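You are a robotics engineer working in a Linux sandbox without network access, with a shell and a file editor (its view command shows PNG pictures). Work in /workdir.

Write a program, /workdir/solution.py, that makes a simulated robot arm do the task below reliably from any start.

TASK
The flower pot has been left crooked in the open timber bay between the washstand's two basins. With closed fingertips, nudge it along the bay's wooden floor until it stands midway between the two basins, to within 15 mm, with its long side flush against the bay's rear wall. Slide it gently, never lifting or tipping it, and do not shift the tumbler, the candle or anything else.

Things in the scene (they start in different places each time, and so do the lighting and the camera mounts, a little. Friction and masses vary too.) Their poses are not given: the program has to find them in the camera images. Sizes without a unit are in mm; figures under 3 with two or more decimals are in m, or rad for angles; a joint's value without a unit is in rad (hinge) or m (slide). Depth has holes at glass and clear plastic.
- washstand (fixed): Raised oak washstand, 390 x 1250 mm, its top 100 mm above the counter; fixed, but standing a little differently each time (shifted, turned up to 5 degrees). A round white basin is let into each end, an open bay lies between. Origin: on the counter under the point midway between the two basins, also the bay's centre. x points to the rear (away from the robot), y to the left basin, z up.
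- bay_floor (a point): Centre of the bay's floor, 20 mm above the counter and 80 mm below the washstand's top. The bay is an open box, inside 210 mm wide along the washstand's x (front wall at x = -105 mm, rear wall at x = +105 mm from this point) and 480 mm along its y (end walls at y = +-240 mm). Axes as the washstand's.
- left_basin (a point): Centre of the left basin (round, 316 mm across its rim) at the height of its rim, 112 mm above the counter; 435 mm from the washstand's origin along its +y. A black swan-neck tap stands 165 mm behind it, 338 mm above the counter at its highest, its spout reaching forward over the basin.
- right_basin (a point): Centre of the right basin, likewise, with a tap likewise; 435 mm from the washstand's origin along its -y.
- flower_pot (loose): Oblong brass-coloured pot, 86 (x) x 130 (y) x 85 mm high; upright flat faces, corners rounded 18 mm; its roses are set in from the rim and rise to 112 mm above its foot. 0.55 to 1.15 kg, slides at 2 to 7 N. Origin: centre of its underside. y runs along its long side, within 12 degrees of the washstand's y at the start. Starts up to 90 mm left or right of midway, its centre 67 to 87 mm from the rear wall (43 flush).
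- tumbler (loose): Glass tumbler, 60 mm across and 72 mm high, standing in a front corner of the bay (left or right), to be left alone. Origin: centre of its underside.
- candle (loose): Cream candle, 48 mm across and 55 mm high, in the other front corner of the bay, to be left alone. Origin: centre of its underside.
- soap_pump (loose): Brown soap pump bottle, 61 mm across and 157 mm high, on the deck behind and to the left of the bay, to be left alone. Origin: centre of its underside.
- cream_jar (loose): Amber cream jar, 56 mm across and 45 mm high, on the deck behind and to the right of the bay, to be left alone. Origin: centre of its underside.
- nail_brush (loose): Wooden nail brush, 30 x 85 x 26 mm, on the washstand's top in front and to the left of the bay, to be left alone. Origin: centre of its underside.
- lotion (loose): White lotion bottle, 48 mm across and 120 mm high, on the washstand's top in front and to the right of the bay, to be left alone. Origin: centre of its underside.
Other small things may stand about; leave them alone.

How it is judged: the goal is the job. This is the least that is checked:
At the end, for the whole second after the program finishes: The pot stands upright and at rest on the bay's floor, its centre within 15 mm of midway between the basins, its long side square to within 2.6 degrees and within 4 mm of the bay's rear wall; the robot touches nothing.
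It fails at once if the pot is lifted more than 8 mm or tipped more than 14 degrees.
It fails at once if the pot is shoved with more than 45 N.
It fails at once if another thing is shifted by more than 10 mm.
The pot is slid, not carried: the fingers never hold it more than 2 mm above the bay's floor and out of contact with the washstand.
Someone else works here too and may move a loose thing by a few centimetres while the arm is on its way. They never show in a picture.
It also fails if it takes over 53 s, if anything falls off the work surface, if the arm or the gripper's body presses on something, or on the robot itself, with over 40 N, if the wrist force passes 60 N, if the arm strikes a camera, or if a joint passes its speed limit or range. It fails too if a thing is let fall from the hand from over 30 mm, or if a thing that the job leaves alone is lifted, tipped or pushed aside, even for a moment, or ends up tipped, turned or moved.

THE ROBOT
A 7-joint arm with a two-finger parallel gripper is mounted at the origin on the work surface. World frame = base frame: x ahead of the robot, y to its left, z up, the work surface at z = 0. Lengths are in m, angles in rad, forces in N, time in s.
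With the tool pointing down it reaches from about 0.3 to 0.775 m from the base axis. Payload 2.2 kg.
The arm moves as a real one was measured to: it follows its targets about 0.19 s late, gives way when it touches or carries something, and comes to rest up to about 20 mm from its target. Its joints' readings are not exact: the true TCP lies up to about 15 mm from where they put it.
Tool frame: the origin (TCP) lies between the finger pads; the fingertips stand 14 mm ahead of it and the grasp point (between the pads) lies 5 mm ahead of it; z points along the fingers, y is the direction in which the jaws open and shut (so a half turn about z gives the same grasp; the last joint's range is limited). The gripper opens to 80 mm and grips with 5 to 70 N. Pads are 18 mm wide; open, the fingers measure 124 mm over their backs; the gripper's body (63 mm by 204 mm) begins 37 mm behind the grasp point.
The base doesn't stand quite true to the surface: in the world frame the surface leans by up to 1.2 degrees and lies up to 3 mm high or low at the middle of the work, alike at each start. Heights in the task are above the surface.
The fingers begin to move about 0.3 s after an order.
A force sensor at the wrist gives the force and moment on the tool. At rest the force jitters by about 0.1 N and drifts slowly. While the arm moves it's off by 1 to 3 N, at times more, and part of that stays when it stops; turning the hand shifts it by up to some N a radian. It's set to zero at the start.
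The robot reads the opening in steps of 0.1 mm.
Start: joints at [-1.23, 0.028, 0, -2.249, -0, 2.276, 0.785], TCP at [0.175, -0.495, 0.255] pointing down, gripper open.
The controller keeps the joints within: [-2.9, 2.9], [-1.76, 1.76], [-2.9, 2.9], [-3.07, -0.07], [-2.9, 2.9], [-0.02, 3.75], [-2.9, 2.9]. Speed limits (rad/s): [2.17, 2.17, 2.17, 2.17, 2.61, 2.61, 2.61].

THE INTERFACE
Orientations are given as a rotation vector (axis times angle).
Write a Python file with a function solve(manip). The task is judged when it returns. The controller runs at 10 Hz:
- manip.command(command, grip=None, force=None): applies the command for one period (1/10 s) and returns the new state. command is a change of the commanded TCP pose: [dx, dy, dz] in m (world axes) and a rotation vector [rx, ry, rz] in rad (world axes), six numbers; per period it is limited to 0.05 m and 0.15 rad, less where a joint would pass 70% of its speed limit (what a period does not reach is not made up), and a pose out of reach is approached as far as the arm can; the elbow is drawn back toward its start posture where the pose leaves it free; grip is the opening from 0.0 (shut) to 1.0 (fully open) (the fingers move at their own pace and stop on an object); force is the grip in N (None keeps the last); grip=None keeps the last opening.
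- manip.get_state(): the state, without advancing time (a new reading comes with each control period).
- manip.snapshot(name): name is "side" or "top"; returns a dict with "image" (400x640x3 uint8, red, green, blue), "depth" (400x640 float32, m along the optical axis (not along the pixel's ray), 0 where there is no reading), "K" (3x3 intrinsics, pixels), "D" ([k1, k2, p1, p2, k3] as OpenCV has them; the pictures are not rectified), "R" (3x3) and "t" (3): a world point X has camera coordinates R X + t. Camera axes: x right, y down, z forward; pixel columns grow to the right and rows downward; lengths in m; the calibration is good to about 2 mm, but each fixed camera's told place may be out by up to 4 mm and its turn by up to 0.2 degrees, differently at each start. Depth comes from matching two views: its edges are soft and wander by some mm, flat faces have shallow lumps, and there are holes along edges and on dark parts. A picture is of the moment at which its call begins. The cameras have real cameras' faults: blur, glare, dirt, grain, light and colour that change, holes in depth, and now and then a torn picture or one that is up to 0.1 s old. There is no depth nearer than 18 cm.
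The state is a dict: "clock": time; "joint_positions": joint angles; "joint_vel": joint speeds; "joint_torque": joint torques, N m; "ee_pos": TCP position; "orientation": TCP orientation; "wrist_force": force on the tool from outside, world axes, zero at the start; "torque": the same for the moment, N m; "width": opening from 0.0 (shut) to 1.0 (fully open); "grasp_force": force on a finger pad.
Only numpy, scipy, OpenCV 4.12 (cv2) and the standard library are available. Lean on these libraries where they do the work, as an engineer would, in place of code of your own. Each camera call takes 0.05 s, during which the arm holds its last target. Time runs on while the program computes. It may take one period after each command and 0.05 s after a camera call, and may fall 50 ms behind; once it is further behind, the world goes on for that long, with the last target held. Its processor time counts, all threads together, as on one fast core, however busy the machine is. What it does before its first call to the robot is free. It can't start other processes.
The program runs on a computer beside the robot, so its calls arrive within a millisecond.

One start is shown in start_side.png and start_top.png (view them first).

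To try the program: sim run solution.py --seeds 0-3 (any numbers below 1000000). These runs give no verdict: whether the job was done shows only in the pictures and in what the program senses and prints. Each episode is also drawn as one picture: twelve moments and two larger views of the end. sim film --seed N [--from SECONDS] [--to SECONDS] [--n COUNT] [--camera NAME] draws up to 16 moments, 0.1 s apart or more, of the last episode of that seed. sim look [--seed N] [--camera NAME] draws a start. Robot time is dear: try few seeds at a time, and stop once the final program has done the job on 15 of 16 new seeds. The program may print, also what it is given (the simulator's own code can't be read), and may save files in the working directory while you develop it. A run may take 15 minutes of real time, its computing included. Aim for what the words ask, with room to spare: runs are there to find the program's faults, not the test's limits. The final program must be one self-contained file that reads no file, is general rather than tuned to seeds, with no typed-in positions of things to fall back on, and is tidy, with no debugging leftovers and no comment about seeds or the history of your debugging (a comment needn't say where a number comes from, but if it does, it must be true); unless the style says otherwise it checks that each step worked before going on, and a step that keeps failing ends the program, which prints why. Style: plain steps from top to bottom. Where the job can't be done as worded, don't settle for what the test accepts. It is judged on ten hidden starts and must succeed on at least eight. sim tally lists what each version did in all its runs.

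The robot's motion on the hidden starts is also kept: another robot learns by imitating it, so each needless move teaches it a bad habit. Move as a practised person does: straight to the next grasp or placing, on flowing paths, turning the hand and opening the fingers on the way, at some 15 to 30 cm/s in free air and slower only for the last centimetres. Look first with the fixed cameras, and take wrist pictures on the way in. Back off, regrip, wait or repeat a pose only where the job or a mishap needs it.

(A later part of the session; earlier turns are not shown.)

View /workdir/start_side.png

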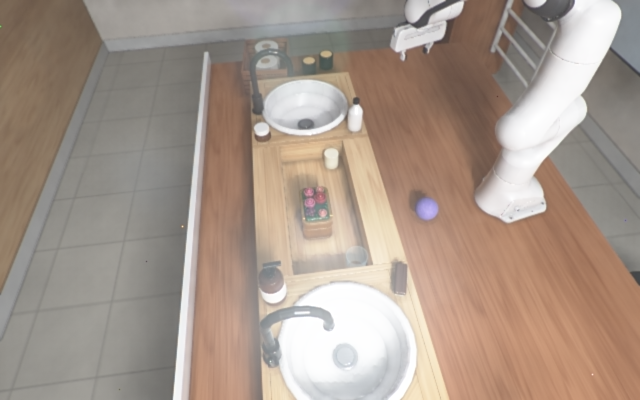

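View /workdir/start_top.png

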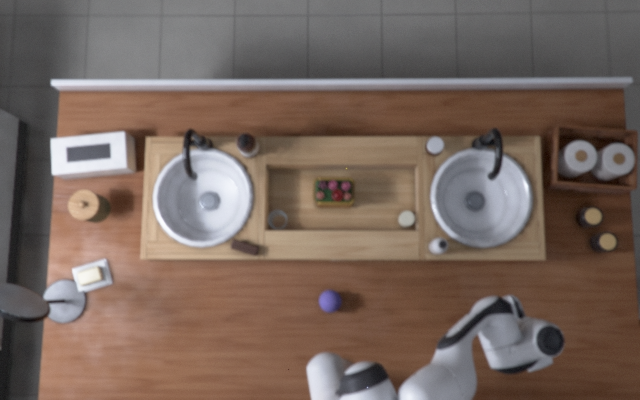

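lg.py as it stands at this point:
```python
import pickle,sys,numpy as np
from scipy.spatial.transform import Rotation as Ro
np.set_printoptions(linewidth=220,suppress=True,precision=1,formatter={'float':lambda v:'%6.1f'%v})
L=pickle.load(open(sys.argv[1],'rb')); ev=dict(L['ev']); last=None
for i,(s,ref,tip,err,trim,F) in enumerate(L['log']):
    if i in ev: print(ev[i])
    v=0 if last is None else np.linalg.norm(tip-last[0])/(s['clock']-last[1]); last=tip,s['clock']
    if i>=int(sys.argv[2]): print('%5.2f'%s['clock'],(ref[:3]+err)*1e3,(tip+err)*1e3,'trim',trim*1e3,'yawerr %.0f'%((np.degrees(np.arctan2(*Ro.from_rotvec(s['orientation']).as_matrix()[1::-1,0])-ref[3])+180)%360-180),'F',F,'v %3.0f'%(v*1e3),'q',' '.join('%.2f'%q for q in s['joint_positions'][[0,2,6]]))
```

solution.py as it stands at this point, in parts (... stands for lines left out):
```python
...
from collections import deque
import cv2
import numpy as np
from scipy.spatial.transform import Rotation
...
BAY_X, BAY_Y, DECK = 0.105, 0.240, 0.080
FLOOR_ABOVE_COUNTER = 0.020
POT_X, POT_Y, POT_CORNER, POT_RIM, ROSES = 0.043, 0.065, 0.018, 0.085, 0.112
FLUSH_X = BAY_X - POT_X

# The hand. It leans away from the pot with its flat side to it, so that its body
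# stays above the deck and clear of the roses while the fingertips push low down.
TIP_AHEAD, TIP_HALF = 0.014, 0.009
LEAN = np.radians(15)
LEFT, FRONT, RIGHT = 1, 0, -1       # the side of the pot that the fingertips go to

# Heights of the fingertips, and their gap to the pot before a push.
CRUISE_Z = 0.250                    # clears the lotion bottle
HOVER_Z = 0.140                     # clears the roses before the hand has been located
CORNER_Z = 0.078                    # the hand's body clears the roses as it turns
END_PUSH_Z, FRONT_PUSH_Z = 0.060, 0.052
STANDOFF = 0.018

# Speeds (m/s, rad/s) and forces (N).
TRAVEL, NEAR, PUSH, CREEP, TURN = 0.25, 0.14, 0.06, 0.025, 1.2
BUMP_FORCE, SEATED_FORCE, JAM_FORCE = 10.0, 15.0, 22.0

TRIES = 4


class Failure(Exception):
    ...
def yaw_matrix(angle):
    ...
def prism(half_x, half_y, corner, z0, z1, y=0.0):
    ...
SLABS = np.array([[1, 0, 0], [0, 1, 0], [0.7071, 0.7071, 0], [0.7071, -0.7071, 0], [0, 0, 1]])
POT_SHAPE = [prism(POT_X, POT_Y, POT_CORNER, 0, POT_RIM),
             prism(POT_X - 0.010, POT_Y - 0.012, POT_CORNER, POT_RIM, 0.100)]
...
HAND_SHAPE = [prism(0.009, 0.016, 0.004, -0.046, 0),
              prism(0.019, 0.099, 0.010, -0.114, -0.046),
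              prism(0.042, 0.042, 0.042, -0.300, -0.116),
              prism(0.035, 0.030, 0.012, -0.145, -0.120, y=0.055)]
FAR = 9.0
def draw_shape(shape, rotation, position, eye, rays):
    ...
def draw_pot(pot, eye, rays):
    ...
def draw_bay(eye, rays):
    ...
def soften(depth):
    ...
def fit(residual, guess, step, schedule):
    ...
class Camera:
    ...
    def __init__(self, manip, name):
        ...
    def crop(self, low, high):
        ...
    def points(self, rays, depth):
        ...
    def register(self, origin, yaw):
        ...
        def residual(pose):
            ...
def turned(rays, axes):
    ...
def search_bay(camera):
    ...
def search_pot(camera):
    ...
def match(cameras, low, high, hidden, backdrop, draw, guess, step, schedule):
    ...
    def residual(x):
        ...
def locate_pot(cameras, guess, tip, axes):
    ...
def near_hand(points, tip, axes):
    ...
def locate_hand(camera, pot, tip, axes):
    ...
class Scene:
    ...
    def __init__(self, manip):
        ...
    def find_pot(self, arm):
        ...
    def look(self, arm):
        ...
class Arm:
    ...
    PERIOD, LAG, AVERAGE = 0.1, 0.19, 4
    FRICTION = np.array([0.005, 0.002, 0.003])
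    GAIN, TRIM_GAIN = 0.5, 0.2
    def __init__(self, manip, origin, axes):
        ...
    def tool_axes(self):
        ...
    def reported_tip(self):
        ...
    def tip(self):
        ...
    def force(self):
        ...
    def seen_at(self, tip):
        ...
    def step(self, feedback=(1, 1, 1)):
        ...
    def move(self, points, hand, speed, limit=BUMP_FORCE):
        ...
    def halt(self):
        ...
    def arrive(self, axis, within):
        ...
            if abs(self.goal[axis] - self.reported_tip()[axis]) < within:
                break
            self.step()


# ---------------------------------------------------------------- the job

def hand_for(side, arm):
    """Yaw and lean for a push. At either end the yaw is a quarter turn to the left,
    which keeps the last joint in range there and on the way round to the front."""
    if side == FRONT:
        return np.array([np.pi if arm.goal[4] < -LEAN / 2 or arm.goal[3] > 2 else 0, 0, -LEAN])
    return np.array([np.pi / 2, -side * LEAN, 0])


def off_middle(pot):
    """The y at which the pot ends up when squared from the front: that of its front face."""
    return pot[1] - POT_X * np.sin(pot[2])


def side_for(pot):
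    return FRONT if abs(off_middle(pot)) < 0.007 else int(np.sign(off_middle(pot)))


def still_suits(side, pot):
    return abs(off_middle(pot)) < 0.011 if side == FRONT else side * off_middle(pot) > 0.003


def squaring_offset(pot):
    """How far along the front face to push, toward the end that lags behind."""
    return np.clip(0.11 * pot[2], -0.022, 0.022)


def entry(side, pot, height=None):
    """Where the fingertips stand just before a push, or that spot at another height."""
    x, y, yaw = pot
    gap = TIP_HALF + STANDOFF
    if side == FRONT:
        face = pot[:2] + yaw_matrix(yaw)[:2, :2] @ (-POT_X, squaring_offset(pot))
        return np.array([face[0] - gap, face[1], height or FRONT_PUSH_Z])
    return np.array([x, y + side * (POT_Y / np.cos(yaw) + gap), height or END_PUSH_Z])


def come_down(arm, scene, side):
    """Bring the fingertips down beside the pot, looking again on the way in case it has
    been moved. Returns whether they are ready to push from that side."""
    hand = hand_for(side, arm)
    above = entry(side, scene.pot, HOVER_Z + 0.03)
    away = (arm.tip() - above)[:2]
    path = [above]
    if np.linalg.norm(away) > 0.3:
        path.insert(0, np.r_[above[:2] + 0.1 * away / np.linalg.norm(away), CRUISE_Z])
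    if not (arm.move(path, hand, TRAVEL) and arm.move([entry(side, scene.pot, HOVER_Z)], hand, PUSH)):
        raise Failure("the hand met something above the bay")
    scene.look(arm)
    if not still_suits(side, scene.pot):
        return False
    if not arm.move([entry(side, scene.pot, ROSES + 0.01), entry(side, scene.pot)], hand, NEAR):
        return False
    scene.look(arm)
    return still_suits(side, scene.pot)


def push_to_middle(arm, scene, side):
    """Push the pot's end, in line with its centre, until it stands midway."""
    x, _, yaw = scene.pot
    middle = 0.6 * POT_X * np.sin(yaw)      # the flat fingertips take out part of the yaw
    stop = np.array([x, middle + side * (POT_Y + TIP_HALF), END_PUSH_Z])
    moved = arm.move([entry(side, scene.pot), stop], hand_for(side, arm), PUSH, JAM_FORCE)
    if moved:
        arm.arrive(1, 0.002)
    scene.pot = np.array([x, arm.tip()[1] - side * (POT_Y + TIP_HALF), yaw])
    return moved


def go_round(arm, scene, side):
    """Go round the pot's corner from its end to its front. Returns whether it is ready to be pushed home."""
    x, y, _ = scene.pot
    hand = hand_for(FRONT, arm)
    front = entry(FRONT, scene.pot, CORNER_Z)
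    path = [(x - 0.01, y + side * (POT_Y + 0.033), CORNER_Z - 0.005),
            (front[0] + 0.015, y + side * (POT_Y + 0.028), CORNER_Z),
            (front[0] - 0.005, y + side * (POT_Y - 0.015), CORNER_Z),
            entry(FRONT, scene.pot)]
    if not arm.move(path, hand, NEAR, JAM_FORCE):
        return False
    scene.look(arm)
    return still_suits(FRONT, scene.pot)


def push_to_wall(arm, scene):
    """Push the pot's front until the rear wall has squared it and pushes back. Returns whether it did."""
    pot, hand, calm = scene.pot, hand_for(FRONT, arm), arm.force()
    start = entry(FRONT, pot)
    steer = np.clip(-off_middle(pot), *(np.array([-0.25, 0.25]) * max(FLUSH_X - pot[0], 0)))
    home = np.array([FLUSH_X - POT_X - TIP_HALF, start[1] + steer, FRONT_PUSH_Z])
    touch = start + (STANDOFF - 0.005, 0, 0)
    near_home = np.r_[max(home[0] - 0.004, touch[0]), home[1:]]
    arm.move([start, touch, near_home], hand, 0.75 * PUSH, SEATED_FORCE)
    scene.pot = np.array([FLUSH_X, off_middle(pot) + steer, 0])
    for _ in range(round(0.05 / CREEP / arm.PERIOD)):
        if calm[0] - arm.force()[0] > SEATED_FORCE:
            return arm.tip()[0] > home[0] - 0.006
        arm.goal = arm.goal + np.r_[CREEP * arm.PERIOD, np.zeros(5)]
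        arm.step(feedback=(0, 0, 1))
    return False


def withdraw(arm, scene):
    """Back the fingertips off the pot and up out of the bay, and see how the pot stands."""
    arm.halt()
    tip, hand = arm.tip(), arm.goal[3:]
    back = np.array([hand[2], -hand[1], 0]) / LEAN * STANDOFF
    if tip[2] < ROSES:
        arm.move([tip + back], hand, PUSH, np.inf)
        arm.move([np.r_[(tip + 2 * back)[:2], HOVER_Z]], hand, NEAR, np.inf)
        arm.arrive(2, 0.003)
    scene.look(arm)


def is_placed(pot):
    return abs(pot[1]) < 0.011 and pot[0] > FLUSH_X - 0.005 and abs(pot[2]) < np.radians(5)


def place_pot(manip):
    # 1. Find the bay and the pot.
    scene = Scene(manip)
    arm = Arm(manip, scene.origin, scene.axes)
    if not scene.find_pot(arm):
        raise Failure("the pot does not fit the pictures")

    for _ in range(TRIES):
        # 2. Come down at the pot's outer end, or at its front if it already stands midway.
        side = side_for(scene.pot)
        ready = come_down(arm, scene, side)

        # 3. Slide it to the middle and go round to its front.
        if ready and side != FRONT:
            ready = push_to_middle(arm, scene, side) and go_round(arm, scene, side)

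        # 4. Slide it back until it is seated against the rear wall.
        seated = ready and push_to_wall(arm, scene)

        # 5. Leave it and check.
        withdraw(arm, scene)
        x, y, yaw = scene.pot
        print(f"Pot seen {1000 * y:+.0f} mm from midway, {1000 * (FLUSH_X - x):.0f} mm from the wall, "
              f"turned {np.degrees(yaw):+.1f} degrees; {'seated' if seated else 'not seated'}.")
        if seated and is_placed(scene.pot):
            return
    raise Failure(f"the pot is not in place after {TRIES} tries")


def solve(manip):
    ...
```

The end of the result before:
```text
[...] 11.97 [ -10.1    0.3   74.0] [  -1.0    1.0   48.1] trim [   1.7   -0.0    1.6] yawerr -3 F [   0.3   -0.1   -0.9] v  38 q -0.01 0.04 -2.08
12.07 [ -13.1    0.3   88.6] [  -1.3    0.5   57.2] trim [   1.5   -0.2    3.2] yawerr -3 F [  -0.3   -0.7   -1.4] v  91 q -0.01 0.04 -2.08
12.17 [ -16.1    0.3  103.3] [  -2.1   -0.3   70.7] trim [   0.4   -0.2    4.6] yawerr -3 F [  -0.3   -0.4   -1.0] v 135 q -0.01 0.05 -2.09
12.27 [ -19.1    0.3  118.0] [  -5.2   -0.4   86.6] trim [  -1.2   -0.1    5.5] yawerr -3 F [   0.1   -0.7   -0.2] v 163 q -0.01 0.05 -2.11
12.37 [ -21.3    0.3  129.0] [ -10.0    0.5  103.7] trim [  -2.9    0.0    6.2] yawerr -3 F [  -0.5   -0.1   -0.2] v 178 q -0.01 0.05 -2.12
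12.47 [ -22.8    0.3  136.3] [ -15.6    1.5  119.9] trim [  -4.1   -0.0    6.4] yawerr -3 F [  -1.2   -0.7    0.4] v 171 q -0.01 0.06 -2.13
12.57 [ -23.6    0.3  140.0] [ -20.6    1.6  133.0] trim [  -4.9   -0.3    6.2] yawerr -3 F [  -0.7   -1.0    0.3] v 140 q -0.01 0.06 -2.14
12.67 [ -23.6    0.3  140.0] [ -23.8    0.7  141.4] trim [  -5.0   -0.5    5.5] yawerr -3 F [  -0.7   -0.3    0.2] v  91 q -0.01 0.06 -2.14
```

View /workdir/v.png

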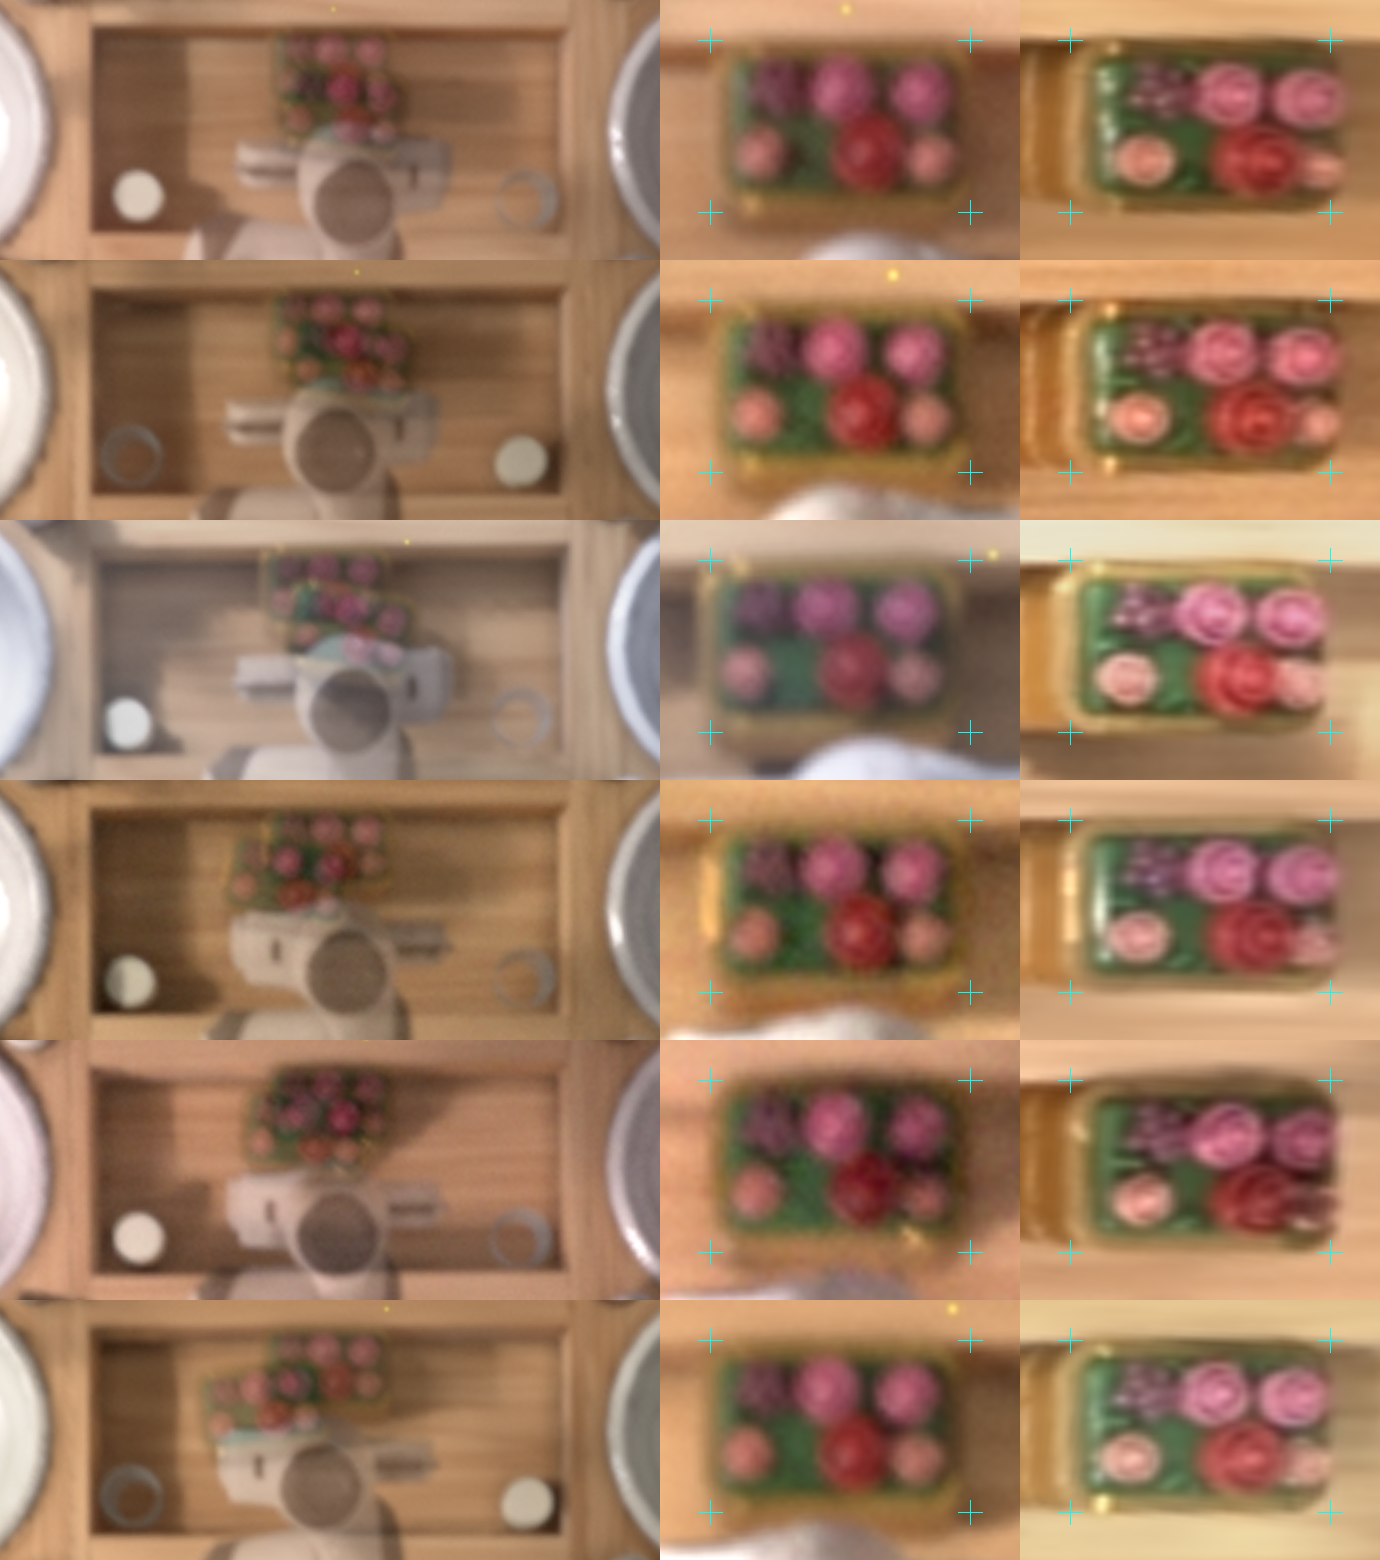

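```bash
cd /workdir; python3 - <<'E'
s=open('solution.py').read()
def rep(a,b):
    global s
    assert s.count(a)==1,a
    s=s.replace(a,b)
rep("STANDOFF = 0.018\n","STANDOFF = 0.018\nROOM = np.array([BAY_X, BAY_Y]) - 0.024     # the fingers clear the walls inside this\n")
rep("TRAVEL, NEAR, PUSH, CREEP, TURN = 0.25, 0.14, 0.06, 0.025, 1.2","TRAVEL, NEAR, LOOKING, TURN = 0.25, 0.14, 0.10, 1.2\nEND_PUSH, FRONT_PUSH, SEATING = 0.06, 0.045, 0.03")
rep("TIP_AHEAD, TIP_HALF = 0.014, 0.009\n","TIP_AHEAD, TIP_HALF = 0.014, 0.009  # the fingertips' distance from the TCP, and half their width\n")
a=s.index("def hand_for"); b=s.index("def is_placed")
s=s[:a]+'''def hand_for(side, arm):
    """Yaw and lean for a push. At either end the yaw is a quarter turn to the left; going
    round to the front, it winds on from the left end and back from the right end.
    This keeps the last joint in range."""
    if side != FRONT:
        return np.array([np.pi / 2, -side * LEAN, 0])
    yaw, lean_x, _ = arm.goal[3:]
    wind_on = lean_x < -LEAN / 2 or yaw > 0.75 * np.pi
    return np.array([np.pi if wind_on else 0, 0, -LEAN])


def off_middle(pot):
    """The y at which the pot ends up when squared from the front: that of its front face."""
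    return pot[1] - POT_X * np.sin(pot[2])


def side_for(pot):
    return FRONT if abs(off_middle(pot)) < 0.007 else int(np.sign(off_middle(pot)))


def still_suits(side, pot):
    """Like side_for, with some slack so that the cameras' noise does not change the plan."""
    return abs(off_middle(pot)) < 0.011 if side == FRONT else side * off_middle(pot) > 0.003


def entry(side, pot, height=None):
    """Where the fingertips stand just before a push, or that spot at another height."""
    x, y, yaw = pot
    if side == FRONT:
        # Pushing toward the end that lags behind turns the pot square as it slides.
        along = np.clip(0.11 * yaw, -0.022, 0.022)
        face, outward = pot[:2] + yaw_matrix(yaw)[:2, :2] @ (-POT_X, along), np.array([-1, 0])
    else:
        face, outward = np.array([x, y + side * POT_Y / np.cos(yaw)]), np.array([0, side])
    spot = np.clip(face + outward * (TIP_HALF + STANDOFF), -ROOM, ROOM)
    if (spot - face) @ outward < TIP_HALF + 0.003:
        raise Failure("there is no room for the fingers between the pot and the wall")
    return np.r_[spot, height or (FRONT_PUSH_Z if side == FRONT else END_PUSH_Z)]


def come_down(arm, scene, side):
    """Bring the fingertips down beside the pot, looking again on the way in case it has
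    been moved. Returns whether they are ready to push from that side."""
    hand = hand_for(side, arm)
    path = [entry(side, scene.pot, HOVER_Z + 0.03)]
    away = (arm.tip() - path[0])[:2]
    if np.linalg.norm(away) > 0.3:
        path.insert(0, np.r_[path[0][:2] + 0.1 * away / np.linalg.norm(away), CRUISE_Z])
    if not (arm.move(path, hand, TRAVEL) and arm.move([entry(side, scene.pot, HOVER_Z)], hand, LOOKING)):
        raise Failure("the hand met something above the bay")
    scene.look(arm)
    aimed_at = scene.pot
    if not still_suits(side, aimed_at):
        return False
    if not arm.move([entry(side, aimed_at, ROSES + 0.01), entry(side, aimed_at)], hand, NEAR):
        return False
    scene.look(arm)
    return np.linalg.norm((scene.pot - aimed_at)[:2]) < 0.012


def push_to_middle(arm, scene, side):
    """Push the pot's end, in line with its centre, until it stands midway. Returns whether it slid freely."""
    x, y, yaw = scene.pot
    # The flat fingertips take out much of the yaw on a long push. Following the end as it
    # swings rearward keeps the pot from drifting toward the front wall.
    yaw_after = yaw * max(0, 1 - abs(y) / 0.07)
    swing = POT_Y * side * (np.sin(yaw) - np.sin(yaw_after))
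    stop = np.array([x + max(swing, 0), POT_X * np.sin(yaw_after) + side * (POT_Y + TIP_HALF), END_PUSH_Z])
    if not arm.move([entry(side, scene.pot), stop], hand_for(side, arm), END_PUSH, JAM_FORCE):
        return False
    arm.arrive(1, 0.003)
    scene.pot = np.array([stop[0] - swing, stop[1] - side * (POT_Y + TIP_HALF), yaw_after])
    return True


def go_round(arm, scene, side):
    """Go round the pot's corner from its end to its front. Returns whether it is ready to be pushed home."""
    x, y, _ = scene.pot
    front = entry(FRONT, scene.pot)
    path = [(x - 0.01, y + side * (POT_Y + 0.033), CORNER_Z),
            (front[0] + 0.015, y + side * (POT_Y + 0.028), CORNER_Z),
            (front[0], y + side * (POT_Y - 0.012), CORNER_Z),
            front]
    if not arm.move(path, hand_for(FRONT, arm), NEAR, JAM_FORCE):
        return False
    scene.look(arm)
    return still_suits(FRONT, scene.pot)


def push_to_wall(arm, scene):
    """Push the pot's front until the rear wall has squared it and pushes back. Returns whether it did."""
    pot, calm = scene.pot, arm.force()
    start = entry(FRONT, pot)
    most = 0.25 * max(FLUSH_X - pot[0], 0)      # how far the fingertips can steer it without slipping
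    steer = np.clip(-off_middle(pot), -most, most)
    home_x = FLUSH_X - POT_X - TIP_HALF
    touch = start + (STANDOFF - 0.005, 0, 0)
    near_home = (max(home_x - 0.004, touch[0]), start[1] + steer, FRONT_PUSH_Z)
    arm.move([start, touch, near_home], hand_for(FRONT, arm), FRONT_PUSH, SEATED_FORCE)
    scene.pot = np.array([FLUSH_X, off_middle(pot) + steer, 0])

    # The arm is left free to give way sideways while the pot pivots on the wall.
    for _ in range(round(0.05 / SEATING / arm.PERIOD)):
        if calm[0] - arm.force()[0] > SEATED_FORCE:
            return arm.tip()[0] > home_x - 0.004
        arm.goal = arm.goal + np.r_[SEATING * arm.PERIOD, np.zeros(5)]
        arm.step(feedback=(0, 0, 1))
    return False


def withdraw(arm):
    """Back the fingertips off the pot, the way the hand leans, and lift them out of the bay."""
    arm.halt()
    tip, hand = arm.tip(), arm.goal[3:]
    back = np.array([hand[2], -hand[1]]) / LEAN * STANDOFF
    arm.move([np.r_[np.clip(tip[:2] + back, -ROOM, ROOM), tip[2] + 0.003]], hand, END_PUSH, np.inf)
    arm.move([np.r_[np.clip(tip[:2] + 2 * back, -ROOM, ROOM), HOVER_Z]], hand, NEAR, np.inf)
    arm.arrive(2, 0.003)


'''+s[b:]
rep("pot[0] > FLUSH_X - 0.005 and abs(pot[2]) < np.radians(5)","pot[0] > FLUSH_X - 0.004 and abs(pot[2]) < np.radians(4)")
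rep("def is_placed(pot):\n",'def is_placed(pot):\n    """The cameras\' check. They give the yaw only to about 2 degrees; it is the wall that squares the pot."""\n')
rep("""        withdraw(arm, scene)
""","""        if arm.tip()[2] < HOVER_Z - 0.01:
            withdraw(arm)
            scene.look(arm)
""")
open('solution.py','w').write(s)
s=open('mkdev.sh').read()
s=s.replace("def g(arm,scene,*a):","def g(arm,scene=None,*a):").replace("r=f(arm,scene,*a)","r=f(arm,scene,*a) if scene else f(arm)")
open('mkdev.sh','w').write(s)
E
sh mkdev.sh
# fault A: the first estimate is 4 cm out, as if the pot were moved while the arm is on its way
cp dev.py devA.py; cat >> devA.py <<'E'
_fp=Scene.find_pot; _n=[0]
def fp(s,arm):
    r=_fp(s,arm); _n[0]+=1
    if _n[0]==1: s.pot=s.pot+(0.015,-np.sign(s.pot[1])*0.038,0.1); print('true',s.pot-(0.015,0,0))
    return r
Scene.find_pot=fp
E
# fault B: the first push to the wall is made 3 cm off the middle, forcing a second try along the wall
cp dev.py devB.py; cat >> devB.py <<'E'
_om=off_middle; _pw=push_to_wall; _k=[0]
def off_middle(p): return _om(p) if _k[0] else 0.0
def push_to_wall(a,s):
    r=_pw(a,s); _k[0]=1; s.pot[1]=a.tip()[1]; return r
E
sim run devA.py --seeds 4,7 ; sim run devB.py --seeds 2,5
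```

```text
seed 4: ran (13.69 s, 0.09 s of it while the program computed)
  peaks (forces smoothed over 0.04 s; joint_speed as a share of its limit): {'wrist_N': 20.19, 'joint_speed': 0.61}
  printed:
    true [ 0.  0. -0.]
    start pot [43.9 16.2 -1.9] t 0.3917
      3.8 look pot [ 30.  -21.1  -7.1] tip [ 30.   99.5 172.8] sight [-4.6  3.3 -1.9]
    3.8 come_down (1,) False tip [ 30.   99.5 172.8] F [1.9 2.  0.1]
    Pot seen -21 mm from midway, 32 mm from the wall, turned -7.1 degrees; not seated.
      5.1 look pot [ 29.2 -22.6  -7.4] tip [ 27.8 -99.6 163.5] sight [-4.8  0.7 -3.6]
      5.8 look pot [ 29.5 -21.3  -7.1] tip [  24.7 -112.4  108.5] sight [-4.5  2.  -5.8]
    5.8 come_down (-1,) True tip [  24.7 -112.4  108.5] F [1.4 0.5 1.6]
    7.0 push_to_middle (-1,) True tip [ 35.9 -78.8  61.8] F [ 2.  -0.8  1.1]
      8.3 look pot [27.6 -1.2 -1.2] tip [-44.1 -49.8  71.2] sight [-7.4  0.2 -1.5]
    8.3 go_round (-1,) True tip [-44.1 -49.8  71.2] F [1.2 0.4 0.4]
    10.7 push_to_wall () True tip [15.2 -5.  53. ] F [-14.2  -0.7  12.6]
    12.0 withdraw () None tip [-20.9  -5.  141.2] F [ 1.  -0.3  1.2]
      12.0 look pot [60.5 -1.4  0.3] tip [-23.2  -5.4 143.2] sight [-7.1 -2.  -0.7]
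    Pot seen -1 mm from midway, 2 mm from the wall, turned +0.3 degrees; seated.
    Done.
    data/d_1799219197941.pkl
seed 7: ran (13.77 s, 0.17 s of it while the program computed)
  peaks (forces smoothed over 0.04 s; joint_speed as a share of its limit): {'wrist_N': 21.88, 'joint_speed': 0.53}
  printed:
    true [0.  0.  0.2]
    start pot [38.9 29.2 12.7] t 0.4167
      3.9 look pot [24.4 66.7  8.1] tip [ 24.7 112.4 172.4] sight [-5.2  1.9 -2.4]
      4.7 look pot [23.1 66.6  8.6] tip [ 20.4 154.9 113.3] sight [-5.6  2.1 -1.5]
    4.7 come_down (1,) True tip [ 20.4 154.9 113.3] F [-0.8  0.4  1.4]
    6.6 push_to_middle (1,) True tip [32.7 76.4 59.8] F [-0.  1.  2.]
      7.9 look pot [13.2  5.7 -4.3] tip [-48.9  38.6  71.3] sight [-3.7  1.   1. ]
    7.9 go_round (1,) True tip [-48.9  38.6  71.3] F [-0.6 -0.5  0.4]
    10.7 push_to_wall () True tip [11.7 -5.6 52. ] F [-17.5  -1.1  12.9]
    12.0 withdraw () None tip [-24.6  -4.7 141. ] F [-0.9 -0.6  0.6]
      12.0 look pot [60.9  4.3 -0.7] tip [-24.2  -4.6 142.9] sight [-4.8  4.   0.4]
    Pot seen +4 mm from midway, 1 mm from the wall, turned -0.7 degrees; seated.
    Done.
    data/d_1799219196990.pkl
seed 4 drawn, picture: /workdir/pics/film_18_4.png
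seed 7 drawn, picture: /workdir/pics/film_18_7.png
2 run
seed 2: ran (17.22 s, 0.12 s of it while the program computed)
  peaks (forces smoothed over 0.04 s; joint_speed as a share of its limit): {'wrist_N': 22.62, 'joint_speed': 0.56}
  printed:
    start pot [ 29.9  40.8 -10.5] t 0.4167
      3.2 look pot [ 31.5  40.7 -10.1] tip [-52.   16.8 180.4] sight [1.8 3.6 1.4]
      3.9 look pot [31.1 41.4 -9.2] tip [-43.8  24.3 108.3] sight [ 0.8  3.1 -1.8]
    3.9 come_down (0,) True tip [-43.8  24.3 108.3] F [0.1 0.6 1.2]
    6.0 push_to_wall () True tip [12.9 29.4 53.3] F [-16.6  -1.2  14.4]
    7.3 withdraw () None tip [-23.1  29.4 141.4] F [-1.3 -0.3  0.7]
      7.3 look pot [62.4 46.9  0.5] tip [-23.3  29.2 141.3] sight [ 1.   1.  -0.3]
    Pot seen +47 mm from midway, -0 mm from the wall, turned +0.5 degrees; seated.
      9.0 look pot [60.7 47.2 -1.1] tip [ 57.  133.4 162.2] sight [ 1.   2.6 -3.5]
      9.7 look pot [61.9 47.6 -1.6] tip [ 59.3 137.2 109.8] sight [ 0.5  4.3 -1.1]
    9.7 come_down (1,) True tip [ 59.3 137.2 109.8] F [ 0.6 -0.2  0.9]
    11.2 push_to_middle (1,) True tip [67.2 75.2 60. ] F [-0.2  2.3  3. ]
      12.5 look pot [58.3  1.3 -2.5] tip [-10.2  38.3  69.8] sight [1.5 2.8 1.2]
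    12.5 go_round (1,) True tip [-10.2  38.3  69.8] F [ 0.  -1.8 -1. ]
    14.2 push_to_wall () True tip [12.4 -3.3 54.7] F [-16.7  -2.1  14.2]
    15.5 withdraw () None tip [-23.7  -4.7 140.8] F [-0.9 -0.6  0.7]
      15.5 look pot [62.4  1.6  0.5] tip [-24.   -3.1 141.6] sight [ 0.8  4.6 -0.3]
    Pot seen +2 mm from midway, -0 mm from the wall, turned +0.5 degrees; seated.
    Done.
    data/d_1799219247569.pkl
seed 5: ran (17.42 s, 0.23 s of it while the program computed)
  peaks (forces smoothed over 0.04 s; joint_speed as a share of its limit): {'wrist_N': 22.1, 'joint_speed': 0.6}
  printed:
    start pot [ 18.8 -20.5 -10.9] t 0.525
      3.3 look pot [ 17.9 -20.8 -11.4] tip [-72.1 -43.9 181.5] sight [-6.   3.4  2.9]
      4.1 look pot [ 18.2 -20.5 -12.3] tip [-59.6 -35.1 100.9] sight [-6.   4.3  1.4]
    4.1 come_down (0,) True tip [-59.6 -35.1 100.9] F [-1.  -0.4 -0.2]
    6.5 push_to_wall () True tip [ 12.2 -31.9  52.4] F [-16.1  -0.7  12.4]
    7.8 withdraw () None tip [-23.9 -30.9 141.3] F [-0.7 -0.8  0. ]
      7.8 look pot [ 61.5 -12.6   1.1] tip [-23.9 -30.4 141.7] sight [-6.   6.3  2.5]
    Pot seen -13 mm from midway, 1 mm from the wall, turned +1.1 degrees; seated.
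      9.5 look pot [ 61.3 -12.5  -0.2] tip [ 56.3 -99.6 162.3] sight [-5.9  7.9  0.3]
      10.2 look pot [ 60.8 -13.5  -1.6] tip [ 58.3 -99.9 110.9] sight [-4.9  8.3  2. ]
    10.2 come_down (-1,) True tip [ 58.3 -99.9 110.9] F [ 0.8 -1.3 -0.3]
    11.5 push_to_middle (-1,) True tip [ 64.5 -77.9  61.5] F [-0.9 -3.4  1.3]
      12.8 look pot [59.8 -3.1  0.8] tip [-12.4 -42.1  68.7] sight [-6.8  5.3  0.3]
    12.8 go_round (-1,) True tip [-12.4 -42.1  68.7] F [-0.1 -0.8 -0.5]
    14.4 push_to_wall () True tip [12.7 -3.4 54.6] F [-16.5   0.1  13.1]
    15.7 withdraw () None tip [-23.3  -2.9 141.1] F [-0.6 -0.6  0. ]
      15.7 look pot [61.8 -3.   1.5] tip [-23.7  -5.5 142.7] sight [-6.3  4.6  2.9]
    Pot seen -3 mm from midway, 0 mm from the wall, turned +1.5 degrees; seated.
    Done.
    data/d_1799219251243.pkl
seed 2 drawn, picture: /workdir/pics/film_20_2.png
seed 5 drawn, picture: /workdir/pics/film_20_5.png
2 run
```

```bash
cd /workdir; python3 lg.py data/d_1799219196990.pkl 28 | head -24; sim run dev.py --seeds 8-15 | grep -v -e come_down -e withdraw -e drawn
```

```text
come_down
 3.32 [  -6.9   45.7  237.0] [ -32.8    7.5  247.9] trim [  -0.6   -3.6   -1.1] yawerr -14 F [  -0.9   -0.5    0.6] v 245 q -0.30 0.44 0.11
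 3.42 [   3.8   63.7  225.0] [ -20.6   27.5  244.1] trim [   0.2   -3.5   -1.0] yawerr -14 F [  -1.8    0.6    1.8] v 238 q -0.27 0.44 0.08
 3.52 [  13.8   80.6  209.3] [  -9.1   46.7  235.9] trim [   0.8   -3.3   -1.0] yawerr -14 F [  -0.9   -0.0    1.3] v 238 q -0.23 0.44 0.05
 3.62 [  23.8   97.5  193.6] [   1.7   65.3  223.8] trim [   1.5   -3.2   -1.0] yawerr -14 F [  -1.6    0.6    0.0] v 248 q -0.19 0.44 0.02
 3.72 [  31.4  110.2  179.3] [  12.0   83.0  208.4] trim [   2.1   -3.2   -1.0] yawerr -12 F [  -0.1    0.6    0.2] v 256 q -0.16 0.44 -0.02
 3.82 [  36.4  118.6  166.4] [  21.8   98.6  191.7] trim [   2.6   -3.4   -1.1] yawerr -10 F [  -1.1    1.2    0.1] v 249 q -0.12 0.42 -0.05
 3.92 [  38.9  122.8  155.0] [  30.0  110.5  174.8] trim [   3.2   -3.4   -1.0] yawerr -8 F [  -1.0   -0.7    0.7] v 222 q -0.08 0.41 -0.08
 4.12 [  32.8  128.0  143.7] [  33.7  124.2  146.0] trim [   3.5   -3.3   -0.3] yawerr -5 F [  -1.3   -1.3   -1.0] v 152 q -0.03 0.37 -0.12
 4.22 [  31.1  134.3  135.8] [  33.7  125.9  139.8] trim [   3.5   -3.2    1.0] yawerr -4 F [  -0.6   -1.3   -0.6] v  64 q -0.02 0.36 -0.12
 4.32 [  28.8  143.0  128.3] [  32.0  128.2  136.6] trim [   3.5   -3.4    3.0] yawerr -4 F [  -1.0   -0.9    0.3] v  43 q -0.00 0.35 -0.12
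 4.42 [  26.5  151.6  119.7] [  29.8  133.4  134.7] trim [   3.6   -3.3    4.3] yawerr -3 F [   0.1   -1.4    0.7] v  60 q 0.02 0.33 -0.12
 4.52 [  25.0  157.1  109.0] [  26.4  140.6  131.6] trim [   3.8   -3.0    4.3] yawerr -2 F [  -1.6   -0.6    0.8] v  85 q 0.05 0.32 -0.12
 4.62 [  24.4  159.3   96.1] [  22.9  148.5  124.7] trim [   4.3   -2.3    3.5] yawerr -2 F [  -1.6    0.1    0.2] v 110 q 0.08 0.30 -0.11
 4.72 [  24.4  159.3   81.7] [  20.6  154.9  112.9] trim [   5.0   -1.6    2.3] yawerr -2 F [  -0.8    0.4    1.4] v 137 q 0.11 0.28 -0.10
push_to_middle
 4.92 [  24.1  158.2   71.2] [  20.8  157.2   83.1] trim [   5.8   -1.1    1.3] yawerr -2 F [  -1.6   -0.9   -0.5] v 151 q 0.15 0.24 -0.09
 5.02 [  24.1  155.3   63.8] [  22.7  155.4   73.1] trim [   6.5   -0.7    1.1] yawerr -2 F [  -0.8    0.3    0.3] v 103 q 0.15 0.22 -0.09
 5.12 [  24.3  151.0   60.1] [  24.8  152.2   65.5] trim [   6.8    0.1    2.7] yawerr -2 F [  -0.8    0.3   -0.1] v  85 q 0.16 0.21 -0.09
 5.22 [  24.7  145.1   60.0] [  26.3  148.7   61.2] trim [   6.7    1.3    3.7] yawerr -2 F [  -0.9   -0.9   -0.5] v  58 q 0.17 0.19 -0.09
 5.32 [  25.3  139.0   60.0] [  27.6  146.1   60.5] trim [   6.2    2.5    4.2] yawerr -3 F [  -1.2   -0.5   -0.2] v  30 q 0.18 0.18 -0.09
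 5.42 [  26.0  132.8   60.0] [  28.9  143.7   60.2] trim [   5.6    3.4    4.1] yawerr -3 F [  -0.6    0.2   -0.1] v  27 q 0.18 0.17 -0.09
 5.52 [  26.7  126.6   60.0] [  30.7  140.4   59.9] trim [   4.8    3.6    4.0] yawerr -3 F [  -0.8    1.9    1.2] v  38 q 0.19 0.15 -0.09
 5.62 [  27.4  120.5   60.0] [  33.0  137.3   59.8] trim [   3.7    3.2    4.0] yawerr -3 F [  -1.1    1.8    1.5] v  39 q 0.20 0.14 -0.10
seed 8: ran (11.52 s, 0.12 s of it while the program computed)
  peaks (forces smoothed over 0.04 s; joint_speed as a share of its limit): {'wrist_N': 21.04, 'joint_speed': 0.61}
  printed:
    start pot [ 36.1 -21.   -3. ] t 0.4167
      3.2 look pot [ 35.8 -19.1  -2.8] tip [  18.1 -122.3  177.3] sight [-4.5  0.  -1.4]
      3.9 look pot [ 36.1 -20.1  -3.8] tip [  35.3 -113.   112.9] sight [-5.   0.9 -0.5]
    5.1 push_to_middle (-1,) True tip [ 41.7 -78.6  61.1] F [1.4 0.3 1.4]
      6.4 look pot [36.7 -4.7 -1.1] tip [-36.6 -45.2  71.6] sight [-6.8 -1.9  2.1]
    6.4 go_round (-1,) True tip [-36.6 -45.2  71.6] F [ 1.4 -0.3 -0.2]
    8.5 push_to_wall () True tip [15.  -2.7 52.6] F [-15.    0.4  12.6]
      9.8 look pot [62.3  1.6 -2.4] tip [-21.4  -3.9 142.4] sight [-5.4 -1.4  0.5]
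    Pot seen +2 mm from midway, -0 mm from the wall, turned -2.4 degrees; seated.
    Done.
    data/d_1799219324077.pkl
seed 9: ran (13.32 s, 0.12 s of it while the program computed)
  peaks (forces smoothed over 0.04 s; joint_speed as a share of its limit): {'wrist_N': 20.87, 'joint_speed': 0.62}
  printed:
    start pot [31.9 73.8 10.2] t 0.4167
      3.9 look pot [30.6 74.   8.1] tip [ 22.2 163.  172.8] sight [ 0.5  7.1 -2. ]
      4.6 look pot [30.5 74.5 11.9] tip [ 30.9 164.6 111.1] sight [-0.8  6.6 -3. ]
    6.7 push_to_middle (1,) True tip [44.5 74.8 58.3] F [-0.7  1.8  0.7]
      8.0 look pot [27.1 -0.2 -2.5] tip [-44.7  40.2  72.5] sight [-1.7  4.4  0.1]
    8.0 go_round (1,) True tip [-44.7  40.2  72.5] F [-0.7 -0.3 -1. ]
    10.3 push_to_wall () True tip [12.9 -3.1 52.3] F [-16.6  -0.1  12.2]
      11.6 look pot [61.6  3.  -0.4] tip [-24.3  -3.9 141.3] sight [-2.4  7.  -1.3]
    Pot seen +3 mm from midway, 0 mm from the wall, turned -0.4 degrees; seated.
    Done.
    data/d_1799219327246.pkl
seed 10: ran (12.14 s, 0.14 s of it while the program computed)
  peaks (forces smoothed over 0.04 s; joint_speed as a share of its limit): {'wrist_N': 20.8, 'joint_speed': 0.6}
  printed:
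    start pot [ 29.  -65.4   9. ] t 0.4417
      3.0 look pot [ 28.6 -64.8   9.3] tip [  11.7 -159.9  174.1] sight [-3.2  6.  -4.7]
      3.6 look pot [ 29.6 -65.3   9.5] tip [  27.1 -160.   118.1] sight [-2.3  6.4 -4.9]
    5.6 push_to_middle (-1,) True tip [ 29.8 -74.4  58.9] F [ 0.3 -1.  -0.8]
      6.9 look pot [36.4  1.8 -2. ] tip [-32.9 -39.   72.4] sight [-6.1  5.3 -2. ]
    6.9 go_round (-1,) True tip [-32.9 -39.   72.4] F [ 0.3 -0.9  0.7]
    9.1 push_to_wall () True tip [16.2 -3.1 52.8] F [-15.4   0.7  13. ]
      10.4 look pot [61.7  2.5 -2.6] tip [-22.7  -4.3 144. ] sight [-6.4  4.6  0.1]
    Pot seen +2 mm from midway, 0 mm from the wall, turned -2.6 degrees; seated.
    Done.
    data/d_1799219324942.pkl
seed 11: ran (13.43 s, 0.13 s of it while the program computed)
  peaks (forces smoothed over 0.04 s; joint_speed as a share of its limit): {'wrist_N': 22.43, 'joint_speed': 0.54}
  printed:
    start pot [20.9 76.3 -8.2] t 0.4333
      3.9 look pot [20.9 77.2 -7.5] tip [  7.3 158.4 172. ] sight [-5.   1.7 -3.6]
      4.6 look pot [ 21.6  76.1 -10.4] tip [ 16.6 166.9 109.4] sight [-8.   1.6 -4.8]
    6.7 push_to_middle (1,) True tip [22.4 74.5 59.8] F [0.8 3.2 1. ]
      8.0 look pot [27.2 -0.8 -0.6] tip [-38.3  37.3  71.2] sight [-5.8 -0.  -1.5]
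    8.0 go_round (1,) True tip [-38.3  37.3  71.2] F [-1.3 -0.4 -0.6]
    10.4 push_to_wall () True tip [13.4 -0.8 52.3] F [-17.4  -0.3  13.6]
      11.7 look pot [61.8 -1.5  1.2] tip [-23.2  -2.7 143.2] sight [-6.1  0.2 -1.4]
    Pot seen -1 mm from midway, 0 mm from the wall, turned +1.2 degrees; seated.
    Done.
    data/d_1799219330655.pkl
seed 12: ran (12.22 s, 0.12 s of it while the program computed)
  peaks (forces smoothed over 0.04 s; joint_speed as a share of its limit): {'wrist_N': 21.92, 'joint_speed': 0.68}
  printed:
    start pot [ 24.7 -49.1 -11.5] t 0.425
      3.0 look pot [ 25.  -49.1 -10.6] tip [   9.5 -147.2  176.1] sight [-2.5  6.3 -2. ]
      3.7 look pot [ 25.  -47.8 -10.9] tip [  23.5 -144.5  111.2] sight [-2.3  6.3 -2.6]
    5.3 push_to_middle (-1,) True tip [ 34.9 -78.6  60.4] F [ 0.3 -0.8  1.1]
      6.6 look pot [19.9 -2.3 -0.9] tip [-48.7 -47.1  72.3] sight [-5.2  4.4  1. ]
    6.6 go_round (-1,) True tip [-48.7 -47.1  72.3] F [-0.1 -0.7  0.1]
    9.2 push_to_wall () True tip [14.6 -2.7 52.2] F [-16.8  -0.7  13.3]
      10.5 look pot [62.2 -0.9  2.1] tip [-23.8  -3.2 142.8] sight [-4.5  4.6 -0.5]
    Pot seen -1 mm from midway, -0 mm from the wall, turned +2.1 degrees; seated.
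    Done.
    data/d_1799219401900.pkl
seed 13: ran (13.84 s, 0.14 s of it while the program computed)
  peaks (forces smoothed over 0.04 s; joint_speed as a share of its limit): {'wrist_N': 22.09, 'joint_speed': 0.53}
  printed:
    start pot [ 19.5  80.4 -12.3] t 0.4417
      4.1 look pot [ 20.8  81.2 -12.1] tip [  6.3 164.1 174.9] sight [-5.4  2.8  0.5]
      4.8 look pot [ 20.3  81.  -13.5] tip [ 17.9 170.5 112.7] sight [-5.8  2.8  1.4]
    7.0 push_to_middle (1,) True tip [21.  74.4 59.8] F [1.8 0.7 0.9]
      8.3 look pot [25.5  0.7 -2.4] tip [-36.5  37.3  71.1] sight [-3.5  4.   3.5]
    8.3 go_round (1,) True tip [-36.5  37.3  71.1] F [ 0.5  1.6 -0.4]
    10.8 push_to_wall () True tip [11.7 -2.4 52.2] F [-15.8  -0.2  12.9]
      12.1 look pot [61.4  3.   0.7] tip [-24.3  -0.3 140.8] sight [-5.2  4.6  1.4]
    Pot seen +3 mm from midway, 1 mm from the wall, turned +0.7 degrees; seated.
    Done.
    data/d_1799219409960.pkl
seed 14: ran (9.06 s, 0.16 s of it while the program computed)
  peaks (forces smoothed over 0.04 s; joint_speed as a share of its limit): {'wrist_N': 20.86, 'joint_speed': 0.32}
  printed:
    start pot [31.  10.1  5.3] t 0.4583
      3.3 look pot [30.7 10.2  4.5] tip [-58.8   5.9 181.4] sight [-6.2  3.9  3.6]
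      4.1 look pot [30.9 11.3  4.6] tip [-43.7  14.  101.9] sight [-5.7  4.6  3.9]
    6.1 push_to_wall () True tip [12.9 11.6 53.5] F [-14.3   1.1  13.6]
      7.4 look pot [60.6  2.9  0.7] tip [-23.4  11.2 141.1] sight [-6.5  2.6  2.4]
    Pot seen +3 mm from midway, 1 mm from the wall, turned +0.7 degrees; seated.
    Done.
    data/d_1799219394126.pkl
seed 15: ran (12.56 s, 0.16 s of it while the program computed)
  peaks (forces smoothed over 0.04 s; joint_speed as a share of its limit): {'wrist_N': 23.19, 'joint_speed': 0.68}
  printed:
    start pot [ 29.1 -63.7  -5.3] t 0.4583
      3.1 look pot [ 29.6 -63.7  -4. ] tip [  12.3 -157.2  172.3] sight [-4.   9.1 -6.2]
      3.8 look pot [ 29.3 -64.4  -2.5] tip [  26.9 -157.2  111.4] sight [-2.9 10.4 -4.1]
    5.7 push_to_middle (-1,) True tip [ 32.9 -75.5  57.1] F [-0.2 -1.5 -0.8]
      7.0 look pot [27.1 -2.4 -3.8] tip [-44.1 -42.3  74.2] sight [-7.6  5.2 -2.3]
    7.0 go_round (-1,) True tip [-44.1 -42.3  74.2] F [-2.6  1.3  0.5]
    9.6 push_to_wall () True tip [17.5 -6.9 52.2] F [-18.6   0.   13.4]
      10.9 look pot [62.1  1.6 -0.7] tip [-22.4 -10.3 142.5] sight [-7.7  4.7 -2.8]
    Pot seen +2 mm from midway, -0 mm from the wall, turned -0.7 degrees; seated.
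    Done.
    data/d_1799219413062.pkl
8 run
Exception ignored on flushing sys.stdout:
BrokenPipeError: [Errno 32] Broken pipe
```

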